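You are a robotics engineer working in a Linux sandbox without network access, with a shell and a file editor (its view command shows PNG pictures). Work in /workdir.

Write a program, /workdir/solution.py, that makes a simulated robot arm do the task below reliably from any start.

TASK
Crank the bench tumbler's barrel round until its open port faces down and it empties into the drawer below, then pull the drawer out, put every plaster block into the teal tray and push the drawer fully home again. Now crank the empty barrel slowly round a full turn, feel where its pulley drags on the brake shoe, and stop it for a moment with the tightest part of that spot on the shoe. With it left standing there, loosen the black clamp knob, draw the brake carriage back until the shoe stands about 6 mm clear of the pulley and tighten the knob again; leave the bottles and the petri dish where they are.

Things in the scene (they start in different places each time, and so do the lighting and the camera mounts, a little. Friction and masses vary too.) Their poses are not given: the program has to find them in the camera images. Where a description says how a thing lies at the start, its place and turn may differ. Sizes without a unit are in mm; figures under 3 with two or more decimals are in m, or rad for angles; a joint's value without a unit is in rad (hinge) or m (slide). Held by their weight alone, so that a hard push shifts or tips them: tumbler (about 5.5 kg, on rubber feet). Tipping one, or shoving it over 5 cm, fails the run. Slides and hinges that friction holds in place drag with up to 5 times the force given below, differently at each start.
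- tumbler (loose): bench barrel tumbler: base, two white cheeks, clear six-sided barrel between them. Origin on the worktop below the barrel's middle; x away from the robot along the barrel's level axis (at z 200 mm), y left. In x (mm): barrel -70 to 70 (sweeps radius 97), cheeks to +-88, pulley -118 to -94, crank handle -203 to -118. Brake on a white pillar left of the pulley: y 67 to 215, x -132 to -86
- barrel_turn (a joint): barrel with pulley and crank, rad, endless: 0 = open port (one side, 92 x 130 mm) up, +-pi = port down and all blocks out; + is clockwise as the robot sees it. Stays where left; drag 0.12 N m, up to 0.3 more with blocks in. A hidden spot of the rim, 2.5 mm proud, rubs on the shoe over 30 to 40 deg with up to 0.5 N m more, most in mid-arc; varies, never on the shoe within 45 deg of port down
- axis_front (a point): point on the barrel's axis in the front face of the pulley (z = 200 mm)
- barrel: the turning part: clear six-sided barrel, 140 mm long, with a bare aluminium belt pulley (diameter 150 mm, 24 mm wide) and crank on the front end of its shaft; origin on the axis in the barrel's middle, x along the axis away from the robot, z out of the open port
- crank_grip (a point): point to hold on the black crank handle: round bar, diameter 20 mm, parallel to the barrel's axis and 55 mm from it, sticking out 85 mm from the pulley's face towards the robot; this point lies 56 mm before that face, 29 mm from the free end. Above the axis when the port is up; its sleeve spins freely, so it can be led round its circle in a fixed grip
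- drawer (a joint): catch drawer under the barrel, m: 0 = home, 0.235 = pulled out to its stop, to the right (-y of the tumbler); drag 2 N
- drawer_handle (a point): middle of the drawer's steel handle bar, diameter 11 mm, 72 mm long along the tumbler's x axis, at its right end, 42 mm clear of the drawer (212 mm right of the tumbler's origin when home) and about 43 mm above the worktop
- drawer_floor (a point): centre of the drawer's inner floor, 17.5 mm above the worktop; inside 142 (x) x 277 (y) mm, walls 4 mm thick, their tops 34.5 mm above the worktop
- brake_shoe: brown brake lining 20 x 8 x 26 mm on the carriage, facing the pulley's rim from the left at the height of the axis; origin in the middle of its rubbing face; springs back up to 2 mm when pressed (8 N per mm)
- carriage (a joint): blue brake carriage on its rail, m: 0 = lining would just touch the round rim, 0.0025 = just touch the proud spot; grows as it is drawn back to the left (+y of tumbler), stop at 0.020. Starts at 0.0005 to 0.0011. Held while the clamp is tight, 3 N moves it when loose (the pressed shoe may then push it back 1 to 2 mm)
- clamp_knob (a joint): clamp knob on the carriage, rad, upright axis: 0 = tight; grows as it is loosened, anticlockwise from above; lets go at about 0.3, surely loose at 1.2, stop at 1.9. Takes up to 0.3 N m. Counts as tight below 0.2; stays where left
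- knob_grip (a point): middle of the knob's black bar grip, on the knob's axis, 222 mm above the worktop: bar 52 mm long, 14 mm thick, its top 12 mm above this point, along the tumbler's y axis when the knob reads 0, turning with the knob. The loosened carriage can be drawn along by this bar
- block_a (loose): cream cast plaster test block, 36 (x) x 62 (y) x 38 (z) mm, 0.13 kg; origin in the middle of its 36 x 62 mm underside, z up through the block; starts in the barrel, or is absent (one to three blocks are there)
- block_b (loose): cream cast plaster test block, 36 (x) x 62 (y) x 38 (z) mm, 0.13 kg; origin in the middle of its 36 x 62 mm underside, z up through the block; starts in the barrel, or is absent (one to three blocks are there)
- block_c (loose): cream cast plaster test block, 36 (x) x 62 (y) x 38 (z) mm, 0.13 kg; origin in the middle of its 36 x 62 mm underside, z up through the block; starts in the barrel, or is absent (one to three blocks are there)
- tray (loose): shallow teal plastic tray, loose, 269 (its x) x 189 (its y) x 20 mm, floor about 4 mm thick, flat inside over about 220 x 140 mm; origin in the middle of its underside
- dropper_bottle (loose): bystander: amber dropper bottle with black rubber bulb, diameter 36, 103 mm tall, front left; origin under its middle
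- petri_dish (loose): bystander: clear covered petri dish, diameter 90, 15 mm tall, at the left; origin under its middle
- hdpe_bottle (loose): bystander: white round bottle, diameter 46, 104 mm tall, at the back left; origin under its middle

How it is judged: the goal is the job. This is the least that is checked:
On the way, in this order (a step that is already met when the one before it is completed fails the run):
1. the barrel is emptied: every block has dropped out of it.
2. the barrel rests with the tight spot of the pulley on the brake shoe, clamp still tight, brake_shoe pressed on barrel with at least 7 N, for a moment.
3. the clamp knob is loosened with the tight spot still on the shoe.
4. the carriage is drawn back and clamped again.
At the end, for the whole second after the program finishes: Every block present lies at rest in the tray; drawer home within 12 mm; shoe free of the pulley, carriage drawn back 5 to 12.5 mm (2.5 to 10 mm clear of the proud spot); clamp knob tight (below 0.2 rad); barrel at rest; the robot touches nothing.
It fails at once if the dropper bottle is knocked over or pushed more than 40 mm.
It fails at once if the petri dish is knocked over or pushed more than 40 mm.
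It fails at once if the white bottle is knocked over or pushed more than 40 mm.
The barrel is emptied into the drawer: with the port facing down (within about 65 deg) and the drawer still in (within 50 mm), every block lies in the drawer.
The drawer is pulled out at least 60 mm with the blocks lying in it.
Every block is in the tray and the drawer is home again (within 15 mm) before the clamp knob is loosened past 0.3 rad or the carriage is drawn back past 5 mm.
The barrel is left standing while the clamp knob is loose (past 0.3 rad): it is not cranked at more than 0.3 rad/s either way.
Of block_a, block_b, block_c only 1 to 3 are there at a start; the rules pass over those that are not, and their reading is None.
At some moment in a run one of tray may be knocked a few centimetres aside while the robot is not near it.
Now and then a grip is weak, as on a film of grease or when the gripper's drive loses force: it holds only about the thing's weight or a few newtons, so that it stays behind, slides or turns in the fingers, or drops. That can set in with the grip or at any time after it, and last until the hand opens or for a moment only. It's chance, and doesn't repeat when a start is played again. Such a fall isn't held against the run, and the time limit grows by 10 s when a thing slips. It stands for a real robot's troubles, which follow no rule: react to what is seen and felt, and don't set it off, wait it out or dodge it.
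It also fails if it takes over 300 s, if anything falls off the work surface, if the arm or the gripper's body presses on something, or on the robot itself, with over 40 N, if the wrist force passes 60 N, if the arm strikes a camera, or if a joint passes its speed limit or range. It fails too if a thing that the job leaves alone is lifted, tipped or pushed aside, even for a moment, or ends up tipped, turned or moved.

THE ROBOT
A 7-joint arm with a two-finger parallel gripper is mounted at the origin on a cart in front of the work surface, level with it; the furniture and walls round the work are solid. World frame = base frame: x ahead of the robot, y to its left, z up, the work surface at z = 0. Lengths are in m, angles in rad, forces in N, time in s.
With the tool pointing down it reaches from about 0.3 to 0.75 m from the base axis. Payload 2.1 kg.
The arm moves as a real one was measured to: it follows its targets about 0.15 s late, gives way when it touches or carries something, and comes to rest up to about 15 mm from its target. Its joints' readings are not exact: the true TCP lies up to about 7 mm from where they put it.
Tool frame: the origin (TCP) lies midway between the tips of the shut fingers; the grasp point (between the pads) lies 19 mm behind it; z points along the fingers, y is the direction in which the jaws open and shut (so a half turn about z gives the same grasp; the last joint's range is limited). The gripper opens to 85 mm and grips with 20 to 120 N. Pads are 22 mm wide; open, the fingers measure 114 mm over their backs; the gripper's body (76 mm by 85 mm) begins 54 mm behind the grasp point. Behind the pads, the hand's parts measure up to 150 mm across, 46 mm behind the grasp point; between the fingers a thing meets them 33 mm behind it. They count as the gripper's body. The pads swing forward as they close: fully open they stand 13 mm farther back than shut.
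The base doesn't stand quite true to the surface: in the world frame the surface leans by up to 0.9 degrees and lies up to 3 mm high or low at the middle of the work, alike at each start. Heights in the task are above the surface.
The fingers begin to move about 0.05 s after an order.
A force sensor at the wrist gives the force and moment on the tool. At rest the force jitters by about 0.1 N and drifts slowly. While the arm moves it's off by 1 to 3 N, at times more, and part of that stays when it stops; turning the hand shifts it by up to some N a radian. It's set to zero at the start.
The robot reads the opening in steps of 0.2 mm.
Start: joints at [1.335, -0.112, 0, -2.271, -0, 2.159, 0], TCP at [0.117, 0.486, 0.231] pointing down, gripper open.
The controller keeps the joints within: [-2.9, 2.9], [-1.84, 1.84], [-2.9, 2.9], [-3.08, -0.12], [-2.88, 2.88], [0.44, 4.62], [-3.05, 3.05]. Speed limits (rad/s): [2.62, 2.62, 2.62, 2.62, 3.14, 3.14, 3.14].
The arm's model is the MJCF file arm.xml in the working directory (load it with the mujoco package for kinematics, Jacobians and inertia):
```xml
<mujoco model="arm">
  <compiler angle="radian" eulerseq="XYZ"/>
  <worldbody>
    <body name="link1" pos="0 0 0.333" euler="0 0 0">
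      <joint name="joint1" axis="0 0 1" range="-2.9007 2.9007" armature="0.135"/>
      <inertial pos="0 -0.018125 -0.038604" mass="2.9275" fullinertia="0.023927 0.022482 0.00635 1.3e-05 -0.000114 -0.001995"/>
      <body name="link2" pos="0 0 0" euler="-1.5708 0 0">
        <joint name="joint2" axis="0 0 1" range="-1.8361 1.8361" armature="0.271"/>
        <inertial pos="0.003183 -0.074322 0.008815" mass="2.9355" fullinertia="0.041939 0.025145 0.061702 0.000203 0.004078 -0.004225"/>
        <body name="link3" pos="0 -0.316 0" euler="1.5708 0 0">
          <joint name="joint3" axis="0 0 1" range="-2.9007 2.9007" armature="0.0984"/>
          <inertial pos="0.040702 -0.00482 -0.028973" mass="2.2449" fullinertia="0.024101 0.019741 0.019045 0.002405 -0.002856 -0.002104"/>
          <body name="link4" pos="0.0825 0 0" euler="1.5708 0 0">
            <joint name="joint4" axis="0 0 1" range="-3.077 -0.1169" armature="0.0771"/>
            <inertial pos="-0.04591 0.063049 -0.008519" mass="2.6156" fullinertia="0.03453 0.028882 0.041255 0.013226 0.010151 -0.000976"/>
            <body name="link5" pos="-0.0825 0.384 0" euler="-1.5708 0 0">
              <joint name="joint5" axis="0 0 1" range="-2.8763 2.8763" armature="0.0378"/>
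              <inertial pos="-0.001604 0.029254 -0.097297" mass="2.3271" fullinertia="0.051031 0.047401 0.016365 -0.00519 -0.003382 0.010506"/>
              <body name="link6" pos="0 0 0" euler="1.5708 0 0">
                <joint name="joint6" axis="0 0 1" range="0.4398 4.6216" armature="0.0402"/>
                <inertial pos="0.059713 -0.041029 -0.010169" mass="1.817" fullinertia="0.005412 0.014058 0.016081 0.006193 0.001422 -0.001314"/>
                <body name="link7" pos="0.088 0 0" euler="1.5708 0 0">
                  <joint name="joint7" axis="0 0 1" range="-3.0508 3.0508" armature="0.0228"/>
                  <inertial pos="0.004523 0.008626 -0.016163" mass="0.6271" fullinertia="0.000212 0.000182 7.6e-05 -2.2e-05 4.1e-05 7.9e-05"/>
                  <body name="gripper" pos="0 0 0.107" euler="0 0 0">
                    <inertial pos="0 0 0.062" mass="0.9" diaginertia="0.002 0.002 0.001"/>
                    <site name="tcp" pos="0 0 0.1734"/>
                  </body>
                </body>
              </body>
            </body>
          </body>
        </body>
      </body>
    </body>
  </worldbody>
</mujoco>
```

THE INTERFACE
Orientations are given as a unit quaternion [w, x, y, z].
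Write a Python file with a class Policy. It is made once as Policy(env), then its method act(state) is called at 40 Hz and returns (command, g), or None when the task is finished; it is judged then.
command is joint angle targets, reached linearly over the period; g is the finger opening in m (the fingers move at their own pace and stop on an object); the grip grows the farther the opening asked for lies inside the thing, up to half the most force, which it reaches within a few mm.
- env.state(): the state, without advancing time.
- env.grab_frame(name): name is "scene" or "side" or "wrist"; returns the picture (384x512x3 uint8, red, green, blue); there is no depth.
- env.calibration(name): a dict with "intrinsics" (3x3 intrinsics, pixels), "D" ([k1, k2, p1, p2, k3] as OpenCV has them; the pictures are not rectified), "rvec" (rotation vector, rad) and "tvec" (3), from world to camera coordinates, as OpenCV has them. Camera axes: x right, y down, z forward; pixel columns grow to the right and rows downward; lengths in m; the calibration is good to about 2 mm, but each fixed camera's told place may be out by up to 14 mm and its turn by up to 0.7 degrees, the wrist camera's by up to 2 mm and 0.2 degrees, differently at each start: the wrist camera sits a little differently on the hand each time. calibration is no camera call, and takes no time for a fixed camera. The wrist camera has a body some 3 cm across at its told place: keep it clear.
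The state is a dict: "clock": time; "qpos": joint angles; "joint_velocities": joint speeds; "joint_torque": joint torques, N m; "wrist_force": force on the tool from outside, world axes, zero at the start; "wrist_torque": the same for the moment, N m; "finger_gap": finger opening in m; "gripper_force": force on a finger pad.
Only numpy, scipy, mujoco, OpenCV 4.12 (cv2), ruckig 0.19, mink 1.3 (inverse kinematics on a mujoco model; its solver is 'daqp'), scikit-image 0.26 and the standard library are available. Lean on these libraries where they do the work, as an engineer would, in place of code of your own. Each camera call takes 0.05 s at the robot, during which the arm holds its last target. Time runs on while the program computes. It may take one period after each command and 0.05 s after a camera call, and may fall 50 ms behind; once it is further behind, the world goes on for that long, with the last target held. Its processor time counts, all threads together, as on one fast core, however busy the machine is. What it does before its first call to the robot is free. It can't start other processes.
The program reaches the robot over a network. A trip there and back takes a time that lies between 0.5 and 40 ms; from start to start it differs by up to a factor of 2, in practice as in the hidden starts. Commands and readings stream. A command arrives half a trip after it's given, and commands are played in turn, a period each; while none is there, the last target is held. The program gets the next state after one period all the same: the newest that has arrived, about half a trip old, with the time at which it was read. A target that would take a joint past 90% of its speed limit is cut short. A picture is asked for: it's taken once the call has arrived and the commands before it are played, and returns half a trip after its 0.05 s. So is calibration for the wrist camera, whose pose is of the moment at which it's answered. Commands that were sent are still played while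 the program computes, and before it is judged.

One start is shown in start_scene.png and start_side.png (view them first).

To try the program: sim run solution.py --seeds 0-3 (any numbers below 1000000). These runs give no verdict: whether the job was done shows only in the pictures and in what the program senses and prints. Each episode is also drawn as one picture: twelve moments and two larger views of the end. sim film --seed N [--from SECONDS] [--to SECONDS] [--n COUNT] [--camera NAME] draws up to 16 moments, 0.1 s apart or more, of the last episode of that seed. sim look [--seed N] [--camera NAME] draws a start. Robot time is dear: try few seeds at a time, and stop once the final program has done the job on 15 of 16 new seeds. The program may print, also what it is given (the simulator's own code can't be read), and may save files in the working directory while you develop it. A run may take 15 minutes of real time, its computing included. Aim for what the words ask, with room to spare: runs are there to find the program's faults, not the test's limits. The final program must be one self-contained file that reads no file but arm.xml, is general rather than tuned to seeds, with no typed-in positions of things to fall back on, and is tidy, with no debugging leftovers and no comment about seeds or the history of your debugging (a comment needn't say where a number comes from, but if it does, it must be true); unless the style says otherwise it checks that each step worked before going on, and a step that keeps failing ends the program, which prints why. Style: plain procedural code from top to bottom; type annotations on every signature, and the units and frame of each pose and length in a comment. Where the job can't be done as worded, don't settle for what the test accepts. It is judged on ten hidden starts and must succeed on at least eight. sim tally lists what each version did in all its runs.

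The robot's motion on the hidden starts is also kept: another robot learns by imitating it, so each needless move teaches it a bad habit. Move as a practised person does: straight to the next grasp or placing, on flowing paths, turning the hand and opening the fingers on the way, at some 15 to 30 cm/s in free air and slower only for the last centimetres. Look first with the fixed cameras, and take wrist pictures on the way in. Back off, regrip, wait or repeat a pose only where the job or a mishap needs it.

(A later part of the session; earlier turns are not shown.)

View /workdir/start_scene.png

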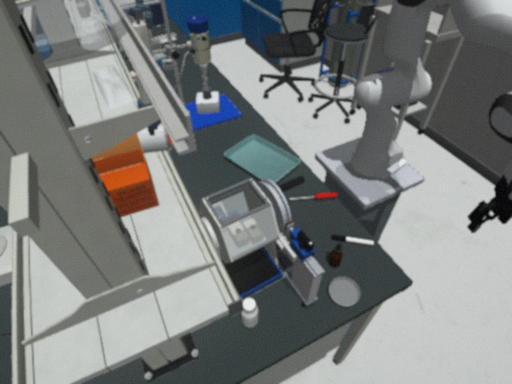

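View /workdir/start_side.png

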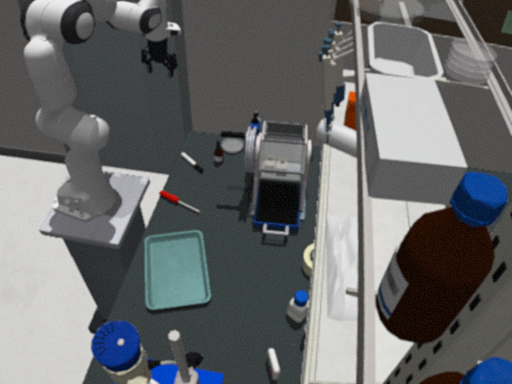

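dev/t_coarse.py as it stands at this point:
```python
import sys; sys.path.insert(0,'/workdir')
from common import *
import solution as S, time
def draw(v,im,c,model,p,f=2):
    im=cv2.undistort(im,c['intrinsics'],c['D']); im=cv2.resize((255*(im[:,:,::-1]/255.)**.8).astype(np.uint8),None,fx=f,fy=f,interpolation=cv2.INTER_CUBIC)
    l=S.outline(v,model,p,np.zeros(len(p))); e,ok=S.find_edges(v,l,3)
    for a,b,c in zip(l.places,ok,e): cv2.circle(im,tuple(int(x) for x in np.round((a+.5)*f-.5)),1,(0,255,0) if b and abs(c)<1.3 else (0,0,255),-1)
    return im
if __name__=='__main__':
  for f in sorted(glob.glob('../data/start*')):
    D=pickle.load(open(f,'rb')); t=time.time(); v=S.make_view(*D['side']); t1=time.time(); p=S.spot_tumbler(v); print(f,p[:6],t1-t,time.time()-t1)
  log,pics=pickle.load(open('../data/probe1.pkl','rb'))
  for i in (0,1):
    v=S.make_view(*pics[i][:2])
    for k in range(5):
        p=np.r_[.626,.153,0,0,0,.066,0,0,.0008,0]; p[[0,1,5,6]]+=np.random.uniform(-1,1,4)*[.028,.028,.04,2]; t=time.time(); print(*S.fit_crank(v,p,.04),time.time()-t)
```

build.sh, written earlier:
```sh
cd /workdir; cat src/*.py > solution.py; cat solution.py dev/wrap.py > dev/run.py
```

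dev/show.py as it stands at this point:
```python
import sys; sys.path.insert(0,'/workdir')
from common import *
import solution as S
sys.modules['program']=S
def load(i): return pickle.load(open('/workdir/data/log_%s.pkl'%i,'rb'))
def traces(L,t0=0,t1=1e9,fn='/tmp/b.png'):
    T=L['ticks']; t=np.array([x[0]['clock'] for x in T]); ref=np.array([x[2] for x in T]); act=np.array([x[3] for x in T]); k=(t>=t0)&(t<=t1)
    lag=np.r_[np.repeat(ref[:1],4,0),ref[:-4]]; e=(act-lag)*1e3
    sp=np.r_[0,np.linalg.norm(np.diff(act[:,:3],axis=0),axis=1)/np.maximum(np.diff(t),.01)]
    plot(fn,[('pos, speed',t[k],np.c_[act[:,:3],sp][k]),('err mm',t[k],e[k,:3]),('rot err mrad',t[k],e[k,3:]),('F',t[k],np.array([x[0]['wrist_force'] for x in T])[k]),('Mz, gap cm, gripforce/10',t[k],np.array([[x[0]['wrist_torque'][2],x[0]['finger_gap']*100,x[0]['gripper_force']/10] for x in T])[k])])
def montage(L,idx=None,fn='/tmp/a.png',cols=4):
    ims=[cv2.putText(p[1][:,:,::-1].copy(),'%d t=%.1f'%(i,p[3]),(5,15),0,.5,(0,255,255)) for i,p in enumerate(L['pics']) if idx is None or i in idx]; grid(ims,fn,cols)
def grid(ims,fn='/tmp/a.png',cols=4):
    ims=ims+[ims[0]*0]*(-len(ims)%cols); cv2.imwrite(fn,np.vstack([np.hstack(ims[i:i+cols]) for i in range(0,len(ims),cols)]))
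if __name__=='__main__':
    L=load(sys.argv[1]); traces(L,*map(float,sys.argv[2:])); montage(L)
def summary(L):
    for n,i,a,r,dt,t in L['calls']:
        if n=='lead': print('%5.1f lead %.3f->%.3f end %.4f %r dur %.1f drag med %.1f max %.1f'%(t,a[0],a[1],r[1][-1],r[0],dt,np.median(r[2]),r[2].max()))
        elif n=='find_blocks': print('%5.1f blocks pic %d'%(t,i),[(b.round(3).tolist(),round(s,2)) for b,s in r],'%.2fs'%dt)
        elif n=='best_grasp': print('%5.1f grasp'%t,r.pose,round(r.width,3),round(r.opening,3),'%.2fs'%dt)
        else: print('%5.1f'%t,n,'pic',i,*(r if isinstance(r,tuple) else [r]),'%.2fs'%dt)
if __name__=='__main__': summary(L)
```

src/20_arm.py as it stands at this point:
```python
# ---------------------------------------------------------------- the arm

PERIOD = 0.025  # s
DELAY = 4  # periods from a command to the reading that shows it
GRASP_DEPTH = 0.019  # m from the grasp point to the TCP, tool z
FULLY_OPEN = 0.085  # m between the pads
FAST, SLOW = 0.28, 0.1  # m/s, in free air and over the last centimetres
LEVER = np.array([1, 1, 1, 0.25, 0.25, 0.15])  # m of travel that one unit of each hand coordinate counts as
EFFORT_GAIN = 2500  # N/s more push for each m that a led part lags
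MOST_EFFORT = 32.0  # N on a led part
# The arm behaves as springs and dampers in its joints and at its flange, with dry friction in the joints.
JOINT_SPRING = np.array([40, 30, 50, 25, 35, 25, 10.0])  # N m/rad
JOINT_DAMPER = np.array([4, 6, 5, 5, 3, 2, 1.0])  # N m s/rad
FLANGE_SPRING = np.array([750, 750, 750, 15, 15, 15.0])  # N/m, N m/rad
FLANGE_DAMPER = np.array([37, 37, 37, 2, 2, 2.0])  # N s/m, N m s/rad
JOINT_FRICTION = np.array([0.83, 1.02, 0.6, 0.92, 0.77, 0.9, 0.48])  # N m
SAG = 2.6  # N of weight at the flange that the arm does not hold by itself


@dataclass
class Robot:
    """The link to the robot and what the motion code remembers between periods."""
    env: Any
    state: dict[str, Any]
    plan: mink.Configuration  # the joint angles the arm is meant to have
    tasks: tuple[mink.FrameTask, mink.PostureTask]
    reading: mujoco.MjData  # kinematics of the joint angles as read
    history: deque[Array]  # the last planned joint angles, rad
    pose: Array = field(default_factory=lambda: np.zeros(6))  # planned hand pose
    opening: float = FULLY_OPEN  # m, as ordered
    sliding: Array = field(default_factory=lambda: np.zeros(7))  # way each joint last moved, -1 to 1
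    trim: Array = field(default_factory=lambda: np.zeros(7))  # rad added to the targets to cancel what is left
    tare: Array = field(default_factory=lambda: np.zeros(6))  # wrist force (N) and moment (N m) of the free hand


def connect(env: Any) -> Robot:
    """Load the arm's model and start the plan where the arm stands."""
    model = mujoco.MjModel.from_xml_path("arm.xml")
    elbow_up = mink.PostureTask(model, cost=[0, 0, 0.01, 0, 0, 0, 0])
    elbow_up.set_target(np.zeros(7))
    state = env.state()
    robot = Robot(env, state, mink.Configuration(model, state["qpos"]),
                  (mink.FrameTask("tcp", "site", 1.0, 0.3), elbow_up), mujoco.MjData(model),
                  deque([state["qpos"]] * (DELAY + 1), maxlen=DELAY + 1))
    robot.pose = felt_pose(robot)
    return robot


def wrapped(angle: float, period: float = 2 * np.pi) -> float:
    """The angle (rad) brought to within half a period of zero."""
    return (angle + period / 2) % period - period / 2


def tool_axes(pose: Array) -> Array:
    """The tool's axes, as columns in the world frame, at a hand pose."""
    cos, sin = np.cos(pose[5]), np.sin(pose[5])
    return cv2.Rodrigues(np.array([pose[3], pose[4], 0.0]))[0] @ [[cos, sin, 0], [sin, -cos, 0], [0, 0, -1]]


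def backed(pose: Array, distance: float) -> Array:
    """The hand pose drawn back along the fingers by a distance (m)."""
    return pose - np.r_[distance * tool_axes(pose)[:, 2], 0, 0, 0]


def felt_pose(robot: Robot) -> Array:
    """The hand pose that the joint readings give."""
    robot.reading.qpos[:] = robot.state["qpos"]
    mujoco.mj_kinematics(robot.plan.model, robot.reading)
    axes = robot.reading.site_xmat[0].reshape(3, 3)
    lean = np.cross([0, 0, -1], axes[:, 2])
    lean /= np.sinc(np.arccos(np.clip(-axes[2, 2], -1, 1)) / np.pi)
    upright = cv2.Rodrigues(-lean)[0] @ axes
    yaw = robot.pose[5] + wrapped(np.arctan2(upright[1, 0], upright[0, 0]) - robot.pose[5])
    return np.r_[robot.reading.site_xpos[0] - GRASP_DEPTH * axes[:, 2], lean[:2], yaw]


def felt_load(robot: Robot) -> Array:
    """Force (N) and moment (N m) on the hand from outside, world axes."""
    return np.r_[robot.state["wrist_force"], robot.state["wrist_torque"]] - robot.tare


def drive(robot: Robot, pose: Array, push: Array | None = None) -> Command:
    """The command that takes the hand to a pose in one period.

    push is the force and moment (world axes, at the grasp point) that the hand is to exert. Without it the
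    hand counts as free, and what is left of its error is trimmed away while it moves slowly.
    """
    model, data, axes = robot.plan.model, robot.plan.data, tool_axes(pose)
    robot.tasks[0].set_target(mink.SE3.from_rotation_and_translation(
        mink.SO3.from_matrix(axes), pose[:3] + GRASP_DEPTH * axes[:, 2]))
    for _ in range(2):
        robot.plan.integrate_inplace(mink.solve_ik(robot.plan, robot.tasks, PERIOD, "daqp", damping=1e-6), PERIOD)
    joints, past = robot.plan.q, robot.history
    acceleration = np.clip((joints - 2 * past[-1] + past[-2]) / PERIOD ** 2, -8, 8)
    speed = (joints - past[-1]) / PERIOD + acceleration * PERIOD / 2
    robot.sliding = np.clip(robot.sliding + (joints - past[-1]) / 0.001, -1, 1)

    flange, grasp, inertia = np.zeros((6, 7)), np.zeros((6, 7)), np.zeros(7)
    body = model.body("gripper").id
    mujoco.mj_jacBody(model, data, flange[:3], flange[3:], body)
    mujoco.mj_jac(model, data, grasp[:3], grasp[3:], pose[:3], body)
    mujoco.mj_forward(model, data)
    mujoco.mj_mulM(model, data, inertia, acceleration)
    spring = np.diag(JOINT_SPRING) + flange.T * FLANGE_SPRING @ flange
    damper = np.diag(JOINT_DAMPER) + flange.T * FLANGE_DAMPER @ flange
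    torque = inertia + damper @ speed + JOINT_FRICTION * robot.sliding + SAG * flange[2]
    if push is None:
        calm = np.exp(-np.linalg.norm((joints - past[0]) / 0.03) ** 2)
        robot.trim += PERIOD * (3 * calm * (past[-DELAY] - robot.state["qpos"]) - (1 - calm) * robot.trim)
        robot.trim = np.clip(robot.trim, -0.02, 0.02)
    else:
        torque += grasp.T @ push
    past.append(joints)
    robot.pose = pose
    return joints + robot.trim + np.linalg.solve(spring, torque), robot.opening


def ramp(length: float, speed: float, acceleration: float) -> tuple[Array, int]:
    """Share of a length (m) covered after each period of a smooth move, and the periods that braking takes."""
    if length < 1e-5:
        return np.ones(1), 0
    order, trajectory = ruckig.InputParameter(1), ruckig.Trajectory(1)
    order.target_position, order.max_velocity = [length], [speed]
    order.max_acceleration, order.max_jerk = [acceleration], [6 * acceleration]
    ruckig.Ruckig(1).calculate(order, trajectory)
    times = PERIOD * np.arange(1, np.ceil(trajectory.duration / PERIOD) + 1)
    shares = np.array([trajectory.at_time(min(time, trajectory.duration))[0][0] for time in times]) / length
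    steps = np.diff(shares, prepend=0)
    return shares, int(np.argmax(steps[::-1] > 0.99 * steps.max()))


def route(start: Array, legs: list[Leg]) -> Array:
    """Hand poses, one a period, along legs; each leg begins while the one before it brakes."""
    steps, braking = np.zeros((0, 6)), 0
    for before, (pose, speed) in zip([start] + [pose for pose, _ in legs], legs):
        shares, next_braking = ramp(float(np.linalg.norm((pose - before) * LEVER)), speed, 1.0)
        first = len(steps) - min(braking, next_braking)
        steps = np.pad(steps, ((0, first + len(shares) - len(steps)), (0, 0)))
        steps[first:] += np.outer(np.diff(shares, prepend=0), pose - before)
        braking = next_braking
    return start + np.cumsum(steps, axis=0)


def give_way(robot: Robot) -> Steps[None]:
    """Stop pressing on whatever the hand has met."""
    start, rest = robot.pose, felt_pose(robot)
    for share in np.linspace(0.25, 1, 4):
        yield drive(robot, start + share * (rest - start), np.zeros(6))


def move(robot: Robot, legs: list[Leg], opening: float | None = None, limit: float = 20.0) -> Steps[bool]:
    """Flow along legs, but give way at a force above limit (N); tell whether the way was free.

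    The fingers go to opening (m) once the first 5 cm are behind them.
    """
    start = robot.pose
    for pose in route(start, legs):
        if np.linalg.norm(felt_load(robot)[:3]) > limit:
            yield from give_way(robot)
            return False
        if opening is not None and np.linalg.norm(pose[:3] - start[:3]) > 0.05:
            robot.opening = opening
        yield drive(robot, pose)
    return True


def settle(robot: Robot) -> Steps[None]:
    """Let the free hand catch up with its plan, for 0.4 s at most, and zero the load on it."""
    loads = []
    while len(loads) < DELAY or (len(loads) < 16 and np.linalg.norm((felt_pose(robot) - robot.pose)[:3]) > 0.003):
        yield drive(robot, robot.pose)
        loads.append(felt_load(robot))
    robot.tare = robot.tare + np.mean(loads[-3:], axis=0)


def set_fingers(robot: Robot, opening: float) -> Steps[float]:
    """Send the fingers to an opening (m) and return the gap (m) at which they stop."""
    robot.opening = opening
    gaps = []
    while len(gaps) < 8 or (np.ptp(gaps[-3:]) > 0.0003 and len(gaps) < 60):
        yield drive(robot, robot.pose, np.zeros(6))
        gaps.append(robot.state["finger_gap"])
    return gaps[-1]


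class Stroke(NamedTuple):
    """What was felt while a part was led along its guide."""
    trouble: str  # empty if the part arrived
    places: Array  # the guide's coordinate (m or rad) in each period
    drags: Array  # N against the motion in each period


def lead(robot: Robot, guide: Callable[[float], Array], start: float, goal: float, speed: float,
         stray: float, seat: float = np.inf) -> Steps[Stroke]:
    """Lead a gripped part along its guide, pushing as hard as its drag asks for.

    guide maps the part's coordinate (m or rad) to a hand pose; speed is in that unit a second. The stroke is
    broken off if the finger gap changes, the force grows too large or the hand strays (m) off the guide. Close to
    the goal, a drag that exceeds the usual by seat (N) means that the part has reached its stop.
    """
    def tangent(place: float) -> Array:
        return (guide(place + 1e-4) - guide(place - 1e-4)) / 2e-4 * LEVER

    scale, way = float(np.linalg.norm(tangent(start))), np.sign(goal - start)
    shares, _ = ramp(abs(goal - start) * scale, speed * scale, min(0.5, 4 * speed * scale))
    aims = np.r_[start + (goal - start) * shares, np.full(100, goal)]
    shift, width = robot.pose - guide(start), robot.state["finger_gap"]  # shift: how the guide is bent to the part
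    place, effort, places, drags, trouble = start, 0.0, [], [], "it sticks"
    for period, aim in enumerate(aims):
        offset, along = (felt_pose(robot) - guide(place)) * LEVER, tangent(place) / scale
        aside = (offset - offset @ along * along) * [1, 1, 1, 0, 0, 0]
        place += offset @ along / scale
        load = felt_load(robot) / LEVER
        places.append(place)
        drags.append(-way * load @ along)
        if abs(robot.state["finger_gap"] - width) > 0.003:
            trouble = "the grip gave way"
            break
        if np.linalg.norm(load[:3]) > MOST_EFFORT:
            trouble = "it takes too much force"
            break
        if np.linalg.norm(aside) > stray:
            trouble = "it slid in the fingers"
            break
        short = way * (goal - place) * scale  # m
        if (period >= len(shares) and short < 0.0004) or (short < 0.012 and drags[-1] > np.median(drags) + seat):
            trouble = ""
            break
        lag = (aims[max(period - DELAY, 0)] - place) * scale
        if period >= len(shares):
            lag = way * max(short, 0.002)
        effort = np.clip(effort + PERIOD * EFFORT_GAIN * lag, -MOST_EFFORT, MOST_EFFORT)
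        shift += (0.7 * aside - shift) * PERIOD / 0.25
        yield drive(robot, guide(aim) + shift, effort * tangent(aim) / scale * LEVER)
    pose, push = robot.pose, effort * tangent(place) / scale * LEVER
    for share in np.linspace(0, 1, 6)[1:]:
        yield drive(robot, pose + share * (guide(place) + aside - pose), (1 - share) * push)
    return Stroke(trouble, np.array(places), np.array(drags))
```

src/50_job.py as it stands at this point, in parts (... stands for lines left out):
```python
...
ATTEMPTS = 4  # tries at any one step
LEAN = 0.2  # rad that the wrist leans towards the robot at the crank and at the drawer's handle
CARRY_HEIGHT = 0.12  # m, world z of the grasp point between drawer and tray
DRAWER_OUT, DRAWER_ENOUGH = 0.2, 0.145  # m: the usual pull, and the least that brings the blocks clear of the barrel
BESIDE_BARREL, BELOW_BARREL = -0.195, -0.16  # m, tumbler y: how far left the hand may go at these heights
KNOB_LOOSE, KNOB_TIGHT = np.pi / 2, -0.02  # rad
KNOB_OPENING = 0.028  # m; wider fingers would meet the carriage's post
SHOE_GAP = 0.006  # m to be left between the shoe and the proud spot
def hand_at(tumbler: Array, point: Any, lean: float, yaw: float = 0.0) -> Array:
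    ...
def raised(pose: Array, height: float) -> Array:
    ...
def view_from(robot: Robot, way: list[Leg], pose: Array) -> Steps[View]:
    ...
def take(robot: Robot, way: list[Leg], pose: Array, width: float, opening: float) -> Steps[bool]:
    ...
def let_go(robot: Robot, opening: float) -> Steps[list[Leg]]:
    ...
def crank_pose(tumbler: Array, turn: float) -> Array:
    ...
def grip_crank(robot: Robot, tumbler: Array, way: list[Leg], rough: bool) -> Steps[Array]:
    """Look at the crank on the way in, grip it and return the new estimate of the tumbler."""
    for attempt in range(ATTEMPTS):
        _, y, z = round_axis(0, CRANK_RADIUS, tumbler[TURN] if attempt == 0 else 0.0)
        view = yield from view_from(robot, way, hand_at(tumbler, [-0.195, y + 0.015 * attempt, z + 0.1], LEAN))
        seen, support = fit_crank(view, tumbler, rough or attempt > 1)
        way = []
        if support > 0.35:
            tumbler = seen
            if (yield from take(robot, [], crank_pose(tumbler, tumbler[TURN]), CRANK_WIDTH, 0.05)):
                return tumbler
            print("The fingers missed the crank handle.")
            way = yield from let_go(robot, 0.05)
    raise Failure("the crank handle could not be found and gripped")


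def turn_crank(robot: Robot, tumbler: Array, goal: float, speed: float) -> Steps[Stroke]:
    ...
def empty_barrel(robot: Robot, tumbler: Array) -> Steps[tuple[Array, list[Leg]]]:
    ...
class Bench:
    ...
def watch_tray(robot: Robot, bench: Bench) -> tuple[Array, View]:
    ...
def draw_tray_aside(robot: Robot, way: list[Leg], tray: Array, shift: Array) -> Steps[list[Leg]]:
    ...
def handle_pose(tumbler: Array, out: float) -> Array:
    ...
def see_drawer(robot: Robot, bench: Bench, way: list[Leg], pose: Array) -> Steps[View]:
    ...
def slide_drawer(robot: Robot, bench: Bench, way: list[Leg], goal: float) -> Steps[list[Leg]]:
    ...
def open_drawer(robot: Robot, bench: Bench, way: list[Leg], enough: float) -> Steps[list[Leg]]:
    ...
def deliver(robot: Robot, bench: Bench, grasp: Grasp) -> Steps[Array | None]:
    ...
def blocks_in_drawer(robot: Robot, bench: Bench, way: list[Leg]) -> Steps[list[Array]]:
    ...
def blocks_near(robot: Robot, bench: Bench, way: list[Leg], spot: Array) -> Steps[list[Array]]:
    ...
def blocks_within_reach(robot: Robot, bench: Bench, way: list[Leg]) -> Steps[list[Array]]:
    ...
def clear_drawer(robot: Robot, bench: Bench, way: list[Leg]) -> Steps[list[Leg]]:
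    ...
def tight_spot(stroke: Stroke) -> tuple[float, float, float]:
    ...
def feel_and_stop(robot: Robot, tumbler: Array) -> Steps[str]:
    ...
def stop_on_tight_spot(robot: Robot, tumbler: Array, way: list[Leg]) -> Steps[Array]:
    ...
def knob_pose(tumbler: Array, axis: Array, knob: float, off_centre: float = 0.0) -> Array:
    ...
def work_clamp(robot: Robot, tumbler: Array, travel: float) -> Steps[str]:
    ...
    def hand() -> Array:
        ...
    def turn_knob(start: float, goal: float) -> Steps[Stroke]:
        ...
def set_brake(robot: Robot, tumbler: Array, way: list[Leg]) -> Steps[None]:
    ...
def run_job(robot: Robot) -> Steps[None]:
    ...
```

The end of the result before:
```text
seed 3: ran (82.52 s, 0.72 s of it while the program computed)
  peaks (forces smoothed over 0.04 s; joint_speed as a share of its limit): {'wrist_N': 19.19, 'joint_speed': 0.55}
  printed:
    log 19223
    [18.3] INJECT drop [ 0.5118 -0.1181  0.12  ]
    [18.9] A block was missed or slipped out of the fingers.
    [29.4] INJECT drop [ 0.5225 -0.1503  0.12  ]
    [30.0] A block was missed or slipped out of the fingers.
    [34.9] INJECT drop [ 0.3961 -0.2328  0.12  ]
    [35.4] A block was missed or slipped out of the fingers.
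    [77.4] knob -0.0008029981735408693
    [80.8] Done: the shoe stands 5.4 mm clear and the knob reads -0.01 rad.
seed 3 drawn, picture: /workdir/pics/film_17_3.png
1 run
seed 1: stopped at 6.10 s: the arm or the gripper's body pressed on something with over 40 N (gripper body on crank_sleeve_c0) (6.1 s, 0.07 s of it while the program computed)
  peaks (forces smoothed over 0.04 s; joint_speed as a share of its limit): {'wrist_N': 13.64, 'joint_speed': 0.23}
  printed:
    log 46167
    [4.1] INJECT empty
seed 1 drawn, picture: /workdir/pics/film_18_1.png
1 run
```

```bash
cd /workdir/dev; python show.py 19223 | cut -c1-230 | sed -n 3,32p; python -c "
from show import *
from t_coarse import draw
ims=[]
L=load('19223')
for c in [c for c in L['calls'] if c[0]=='find_blocks']:
    k=c[1] if L['pics'][c[1]][0]=='wrist' else c[1]-1
    _,im,cal,_=L['pics'][k]; cal=cal|{'tvec':cal['tvec']+S.WRIST_SHIFT}; ims.append(cv2.resize(draw(S.make_view(im,cal),im,cal,lambda x:S.drawer_parts(c[2][2])+[(S.to_world(b,S.BLOCK_CORNERS),S.CREAM) for b,_ in c[3]],c[2][2]),None,fx=.7,fy=.7,interpolation=cv2.INTER_AREA))
ims.append(cv2.resize(L['pics'][-3][1][:,:,::-1],ims[0].shape[1::-1]))
grid(ims,'/tmp/c.png',3)
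"; cd ..; sim film --seed 1 --from 4.9 --to 6.1 --n 8 --camera side
```

View /tmp/c.png

View /workdir/pics/film_18_1.png

```text
  4.4 lead -0.063->3.142 end 3.2106 '' dur 3.0 drag med 7.2 max 18.8
  7.7 find_tray pic 2 [ 0.3745 -0.2672  0.      0.      0.      1.6233] 0.10s
 10.1 fit_drawer pic 3 [ 0.6135  0.1512  0.0014 -0.0048 -0.0018  0.0092  3.2106 -0.0084  0.0008  0.    ] 0.4367816091954023 0.02s
 11.6 lead 0.000->0.200 end 0.2028 '' dur 1.8 drag med 9.2 max 12.2
 15.3 fit_drawer pic 4 [ 0.6142  0.1596  0.0003 -0.0045 -0.0018  0.007   3.2106  0.2065  0.0008  0.    ] 0.7212121212121212 0.02s
 15.3 blocks pic 4 [([0.574, -0.082, 0.037, 0.0, 0.0, 0.008], 0.69), ([0.656, -0.078, 0.038, 0.0, 0.0, 0.009], 0.62), ([0.616, -0.074, 0.037, 0.0, -0.0, -0.002], 0.41)] 0.47s
 15.3 grasp [ 0.5743 -0.0815  0.0399  0.     -0.      0.0085] 0.062 0.084 0.08s
 17.3 find_tray pic 5 [ 0.3745 -0.2671  0.      0.      0.      1.6279] 0.00s
 17.3 free_place pic 5 [0.068 0.    0.004] 0.00s
 20.2 find_tray pic 7 [ 0.3744 -0.2675  0.      0.      0.      1.629 ] 0.01s
 20.2 blocks pic 7 [([0.494, -0.128, 0.02, 0.0, 0.0, 2.656], 0.82)] 0.04s
 20.2 grasp [ 0.4936 -0.1281  0.0325 -0.     -0.     -0.4854] 0.062 0.084 0.01s
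 22.3 find_tray pic 8 [ 0.3744 -0.2675  0.      0.      0.      1.6287] 0.01s
 22.3 free_place pic 8 [0.068 0.    0.004] 0.00s
 25.1 grasp [ 0.6161 -0.0742  0.04   -0.0001 -0.0632 -0.002 ] 0.062 0.084 0.03s
 28.3 find_tray pic 9 [ 0.3745 -0.2671  0.      0.      0.      1.6274] 0.01s
 28.3 free_place pic 9 [-0.004  0.     0.004] 0.01s
 31.4 find_tray pic 11 [ 0.3744 -0.2676  0.      0.      0.      1.6289] 0.01s
 31.4 blocks pic 11 [([0.456, -0.082, 0.02, 0.0, -0.0, 2.001], 0.83)] 0.04s
 31.4 grasp [ 0.4565 -0.0821  0.0266  0.     -0.      0.4303] 0.037 0.059 0.01s
 33.6 find_tray pic 12 [ 0.3746 -0.2672  0.      0.      0.      1.627 ] 0.01s
 33.6 free_place pic 12 [-0.    -0.015  0.004] 0.00s
 36.8 find_tray pic 14 [ 0.3748 -0.2675  0.      0.      0.      1.6273] 0.00s
 36.8 blocks pic 14 [([0.388, -0.257, 0.024, -0.0, 0.0, 1.594], 0.52), ([0.356, -0.212, 0.024, -0.0, -0.0, 1.694], 0.53)] 0.03s
 38.5 fit_drawer pic 15 [ 0.6144  0.1596 -0.     -0.0046 -0.0018  0.0064  3.2106  0.2066  0.0008  0.    ] 0.7757575757575758 0.03s
 38.5 blocks pic 15 [([0.657, -0.078, 0.037, 0.0, -0.0, 0.011], 0.66)] 0.04s
 38.5 grasp [ 0.6567 -0.0782  0.0398  0.002  -0.185   0.0107] 0.062 0.084 0.02s
 40.3 find_tray pic 16 [ 0.3745 -0.2672  0.      0.      0.      1.6301] 0.01s
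 40.3 free_place pic 16 [-0.044  0.015  0.004] 0.00s
 46.1 fit_drawer pic 17 [ 0.6156  0.1595 -0.0013 -0.0037 -0.0017  0.0102  3.2106  0.2045  0.0008  0.    ] 0.47126436781609193 0.02s
picture: /workdir/pics/part_0_1.png
```

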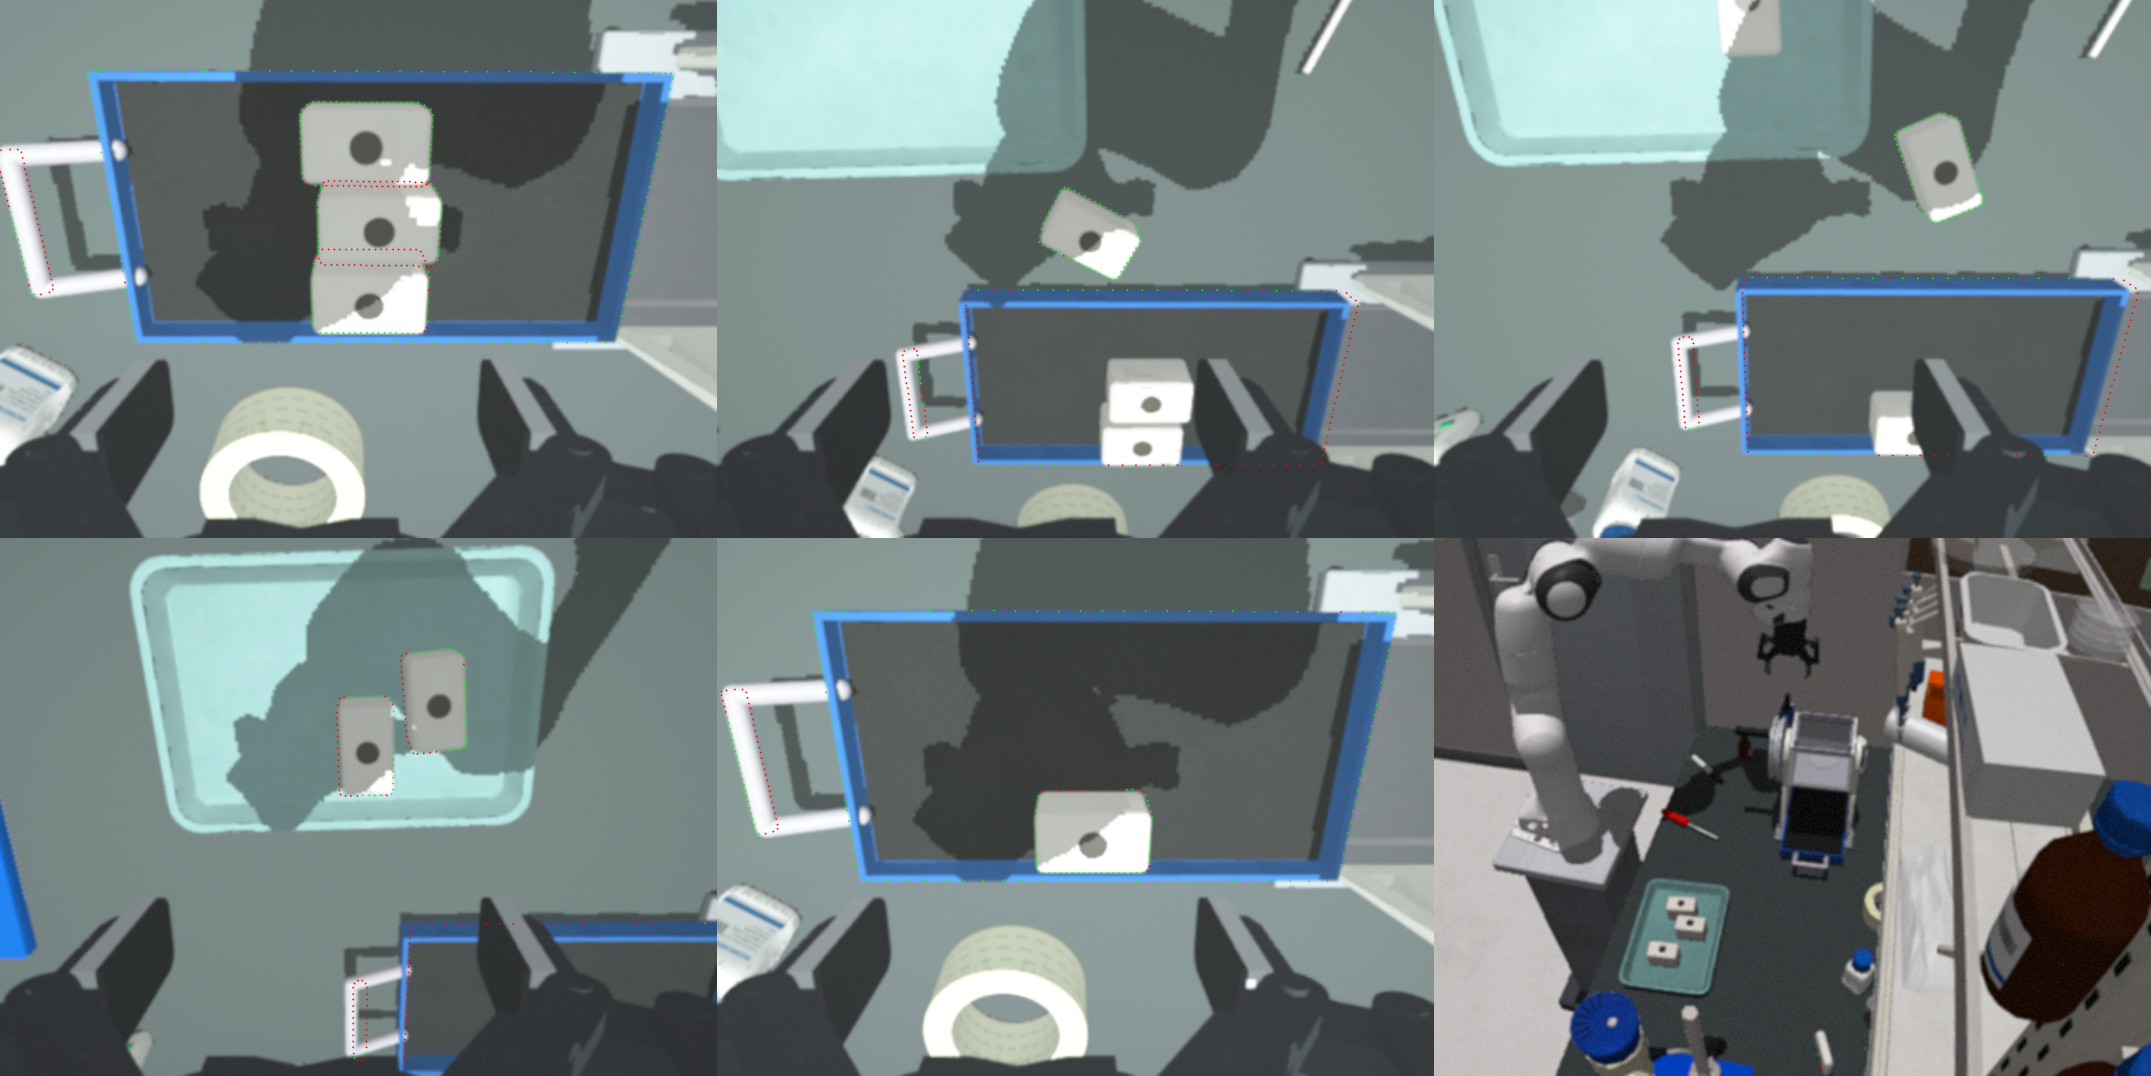

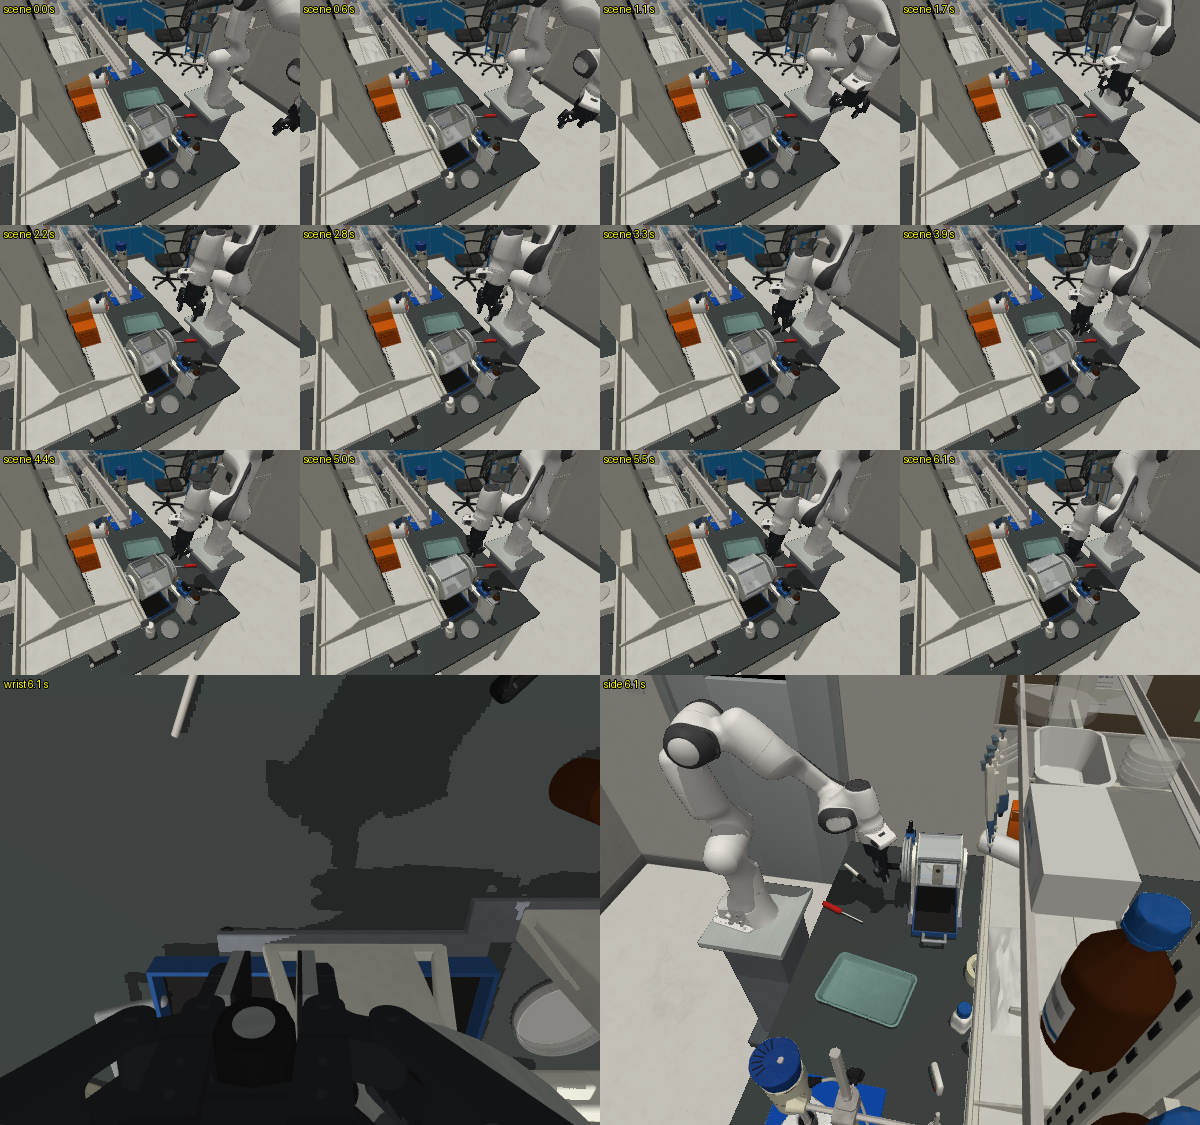

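```bash
cd /workdir; python - <<'E'
p='src/20_arm.py'; s=open(p).read()
s=s.replace('''        if abs(robot.state["finger_gap"] - width) > 0.003:''','''        if abs(robot.state["finger_gap"] - width) > 0.003 or robot.state["gripper_force"] < 12:''')
s=s.replace("broken off if the finger gap changes, the force","broken off if the grip gives way, the force")
open(p,'w').write(s)
p='src/50_job.py'; s=open(p).read()
s=s.replace('''CRANK_WIDTH, 0.05)):
                return tumbler''','''CRANK_WIDTH, 0.05)):
                robot.opening = CRANK_WIDTH - 0.005  # no tighter, or a handle that slid behind the pads would be crushed
                return tumbler''')
open(p,'w').write(s)
E
cat > dev/faultB.py <<'E'

# slack grips on crank, drawer and knob; on the crank the pad force is faked to look like a greasy grip
_F = dict(t0=None, seen={})
_PLAN = dict(empty=[(.75, .75, .0018)], feel=[(2., 9, .0018), (7., .9, .0018)], drawer=[(.6, 9, .012)], knob=[(.7, 9, .008), None, (.8, 9, .008)])
_lead2 = lead
def lead(robot, guide, start, goal, speed, *a, **k):
    kind = {1.3: 'empty', .6: 'feel', .17: 'drawer', 1.4: 'knob'}.get(speed)
    if kind and _PLAN[kind]:
        f = _PLAN[kind].pop(0)
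        if f: _F.update(t0=_now[0] + f[0], t1=_now[0] + f[0] + f[1], gap=robot.state['finger_gap'] + f[2], fake=f[2] < .005); print('INJECT', kind, f)
    return (yield from _lead2(robot, guide, start, goal, speed, *a, **k))
def _fault(robot, st, r):
    if r[1] > .025: _F['t0'] = None
    return (r[0], _F['gap']) if _F['t0'] is not None and _F['t0'] < st['clock'] < _F['t1'] else r
_P2 = Policy
class Policy(_P2):
    def act(s, st):
        if _F['t0'] is not None and _F['fake'] and _F['t0'] < st['clock'] < min(_F['t1'] + .2, _F['t0'] + 1.2): st = dict(st, gripper_force=45.)
        return super().act(st)
_PERIODIC = True
E
sh dev/build.sh; sim run dev/runB.py --seeds 1
```

```text
seed 1: ran (94.63 s, 1.02 s of it while the program computed)
  peaks (forces smoothed over 0.04 s; joint_speed as a share of its limit): {'wrist_N': 16.45, 'joint_speed': 0.59}
  printed:
    log 46167
    [4.1] INJECT empty (0.75, 0.75, 0.0018)
    [6.9] Cranking the port down: it slid in the fingers.
    [18.9] INJECT drawer (0.6, 9, 0.012)
    [20.0] Sliding the drawer: the grip gave way.
    [41.7] INJECT feel (2.0, 9, 0.0018)
    [45.4] Feeling for the tight spot: the grip gave way.
    [48.4] INJECT feel (7.0, 0.9, 0.0018)
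    [56.8] Feeling for the tight spot: it slid in the fingers.
    [78.8] INJECT knob (0.7, 9, 0.008)
    [79.8] Setting the brake: the grip gave way.
    [85.9] knob -0.0011328444513654659
    [85.9] INJECT knob (0.8, 9, 0.008)
    [86.9] Setting the brake: the grip gave way.
    [93.0] Done: the shoe stands 4.8 mm clear and the knob reads -0.01 rad.
seed 1 drawn, picture: /workdir/pics/film_19_1.png
1 run
```

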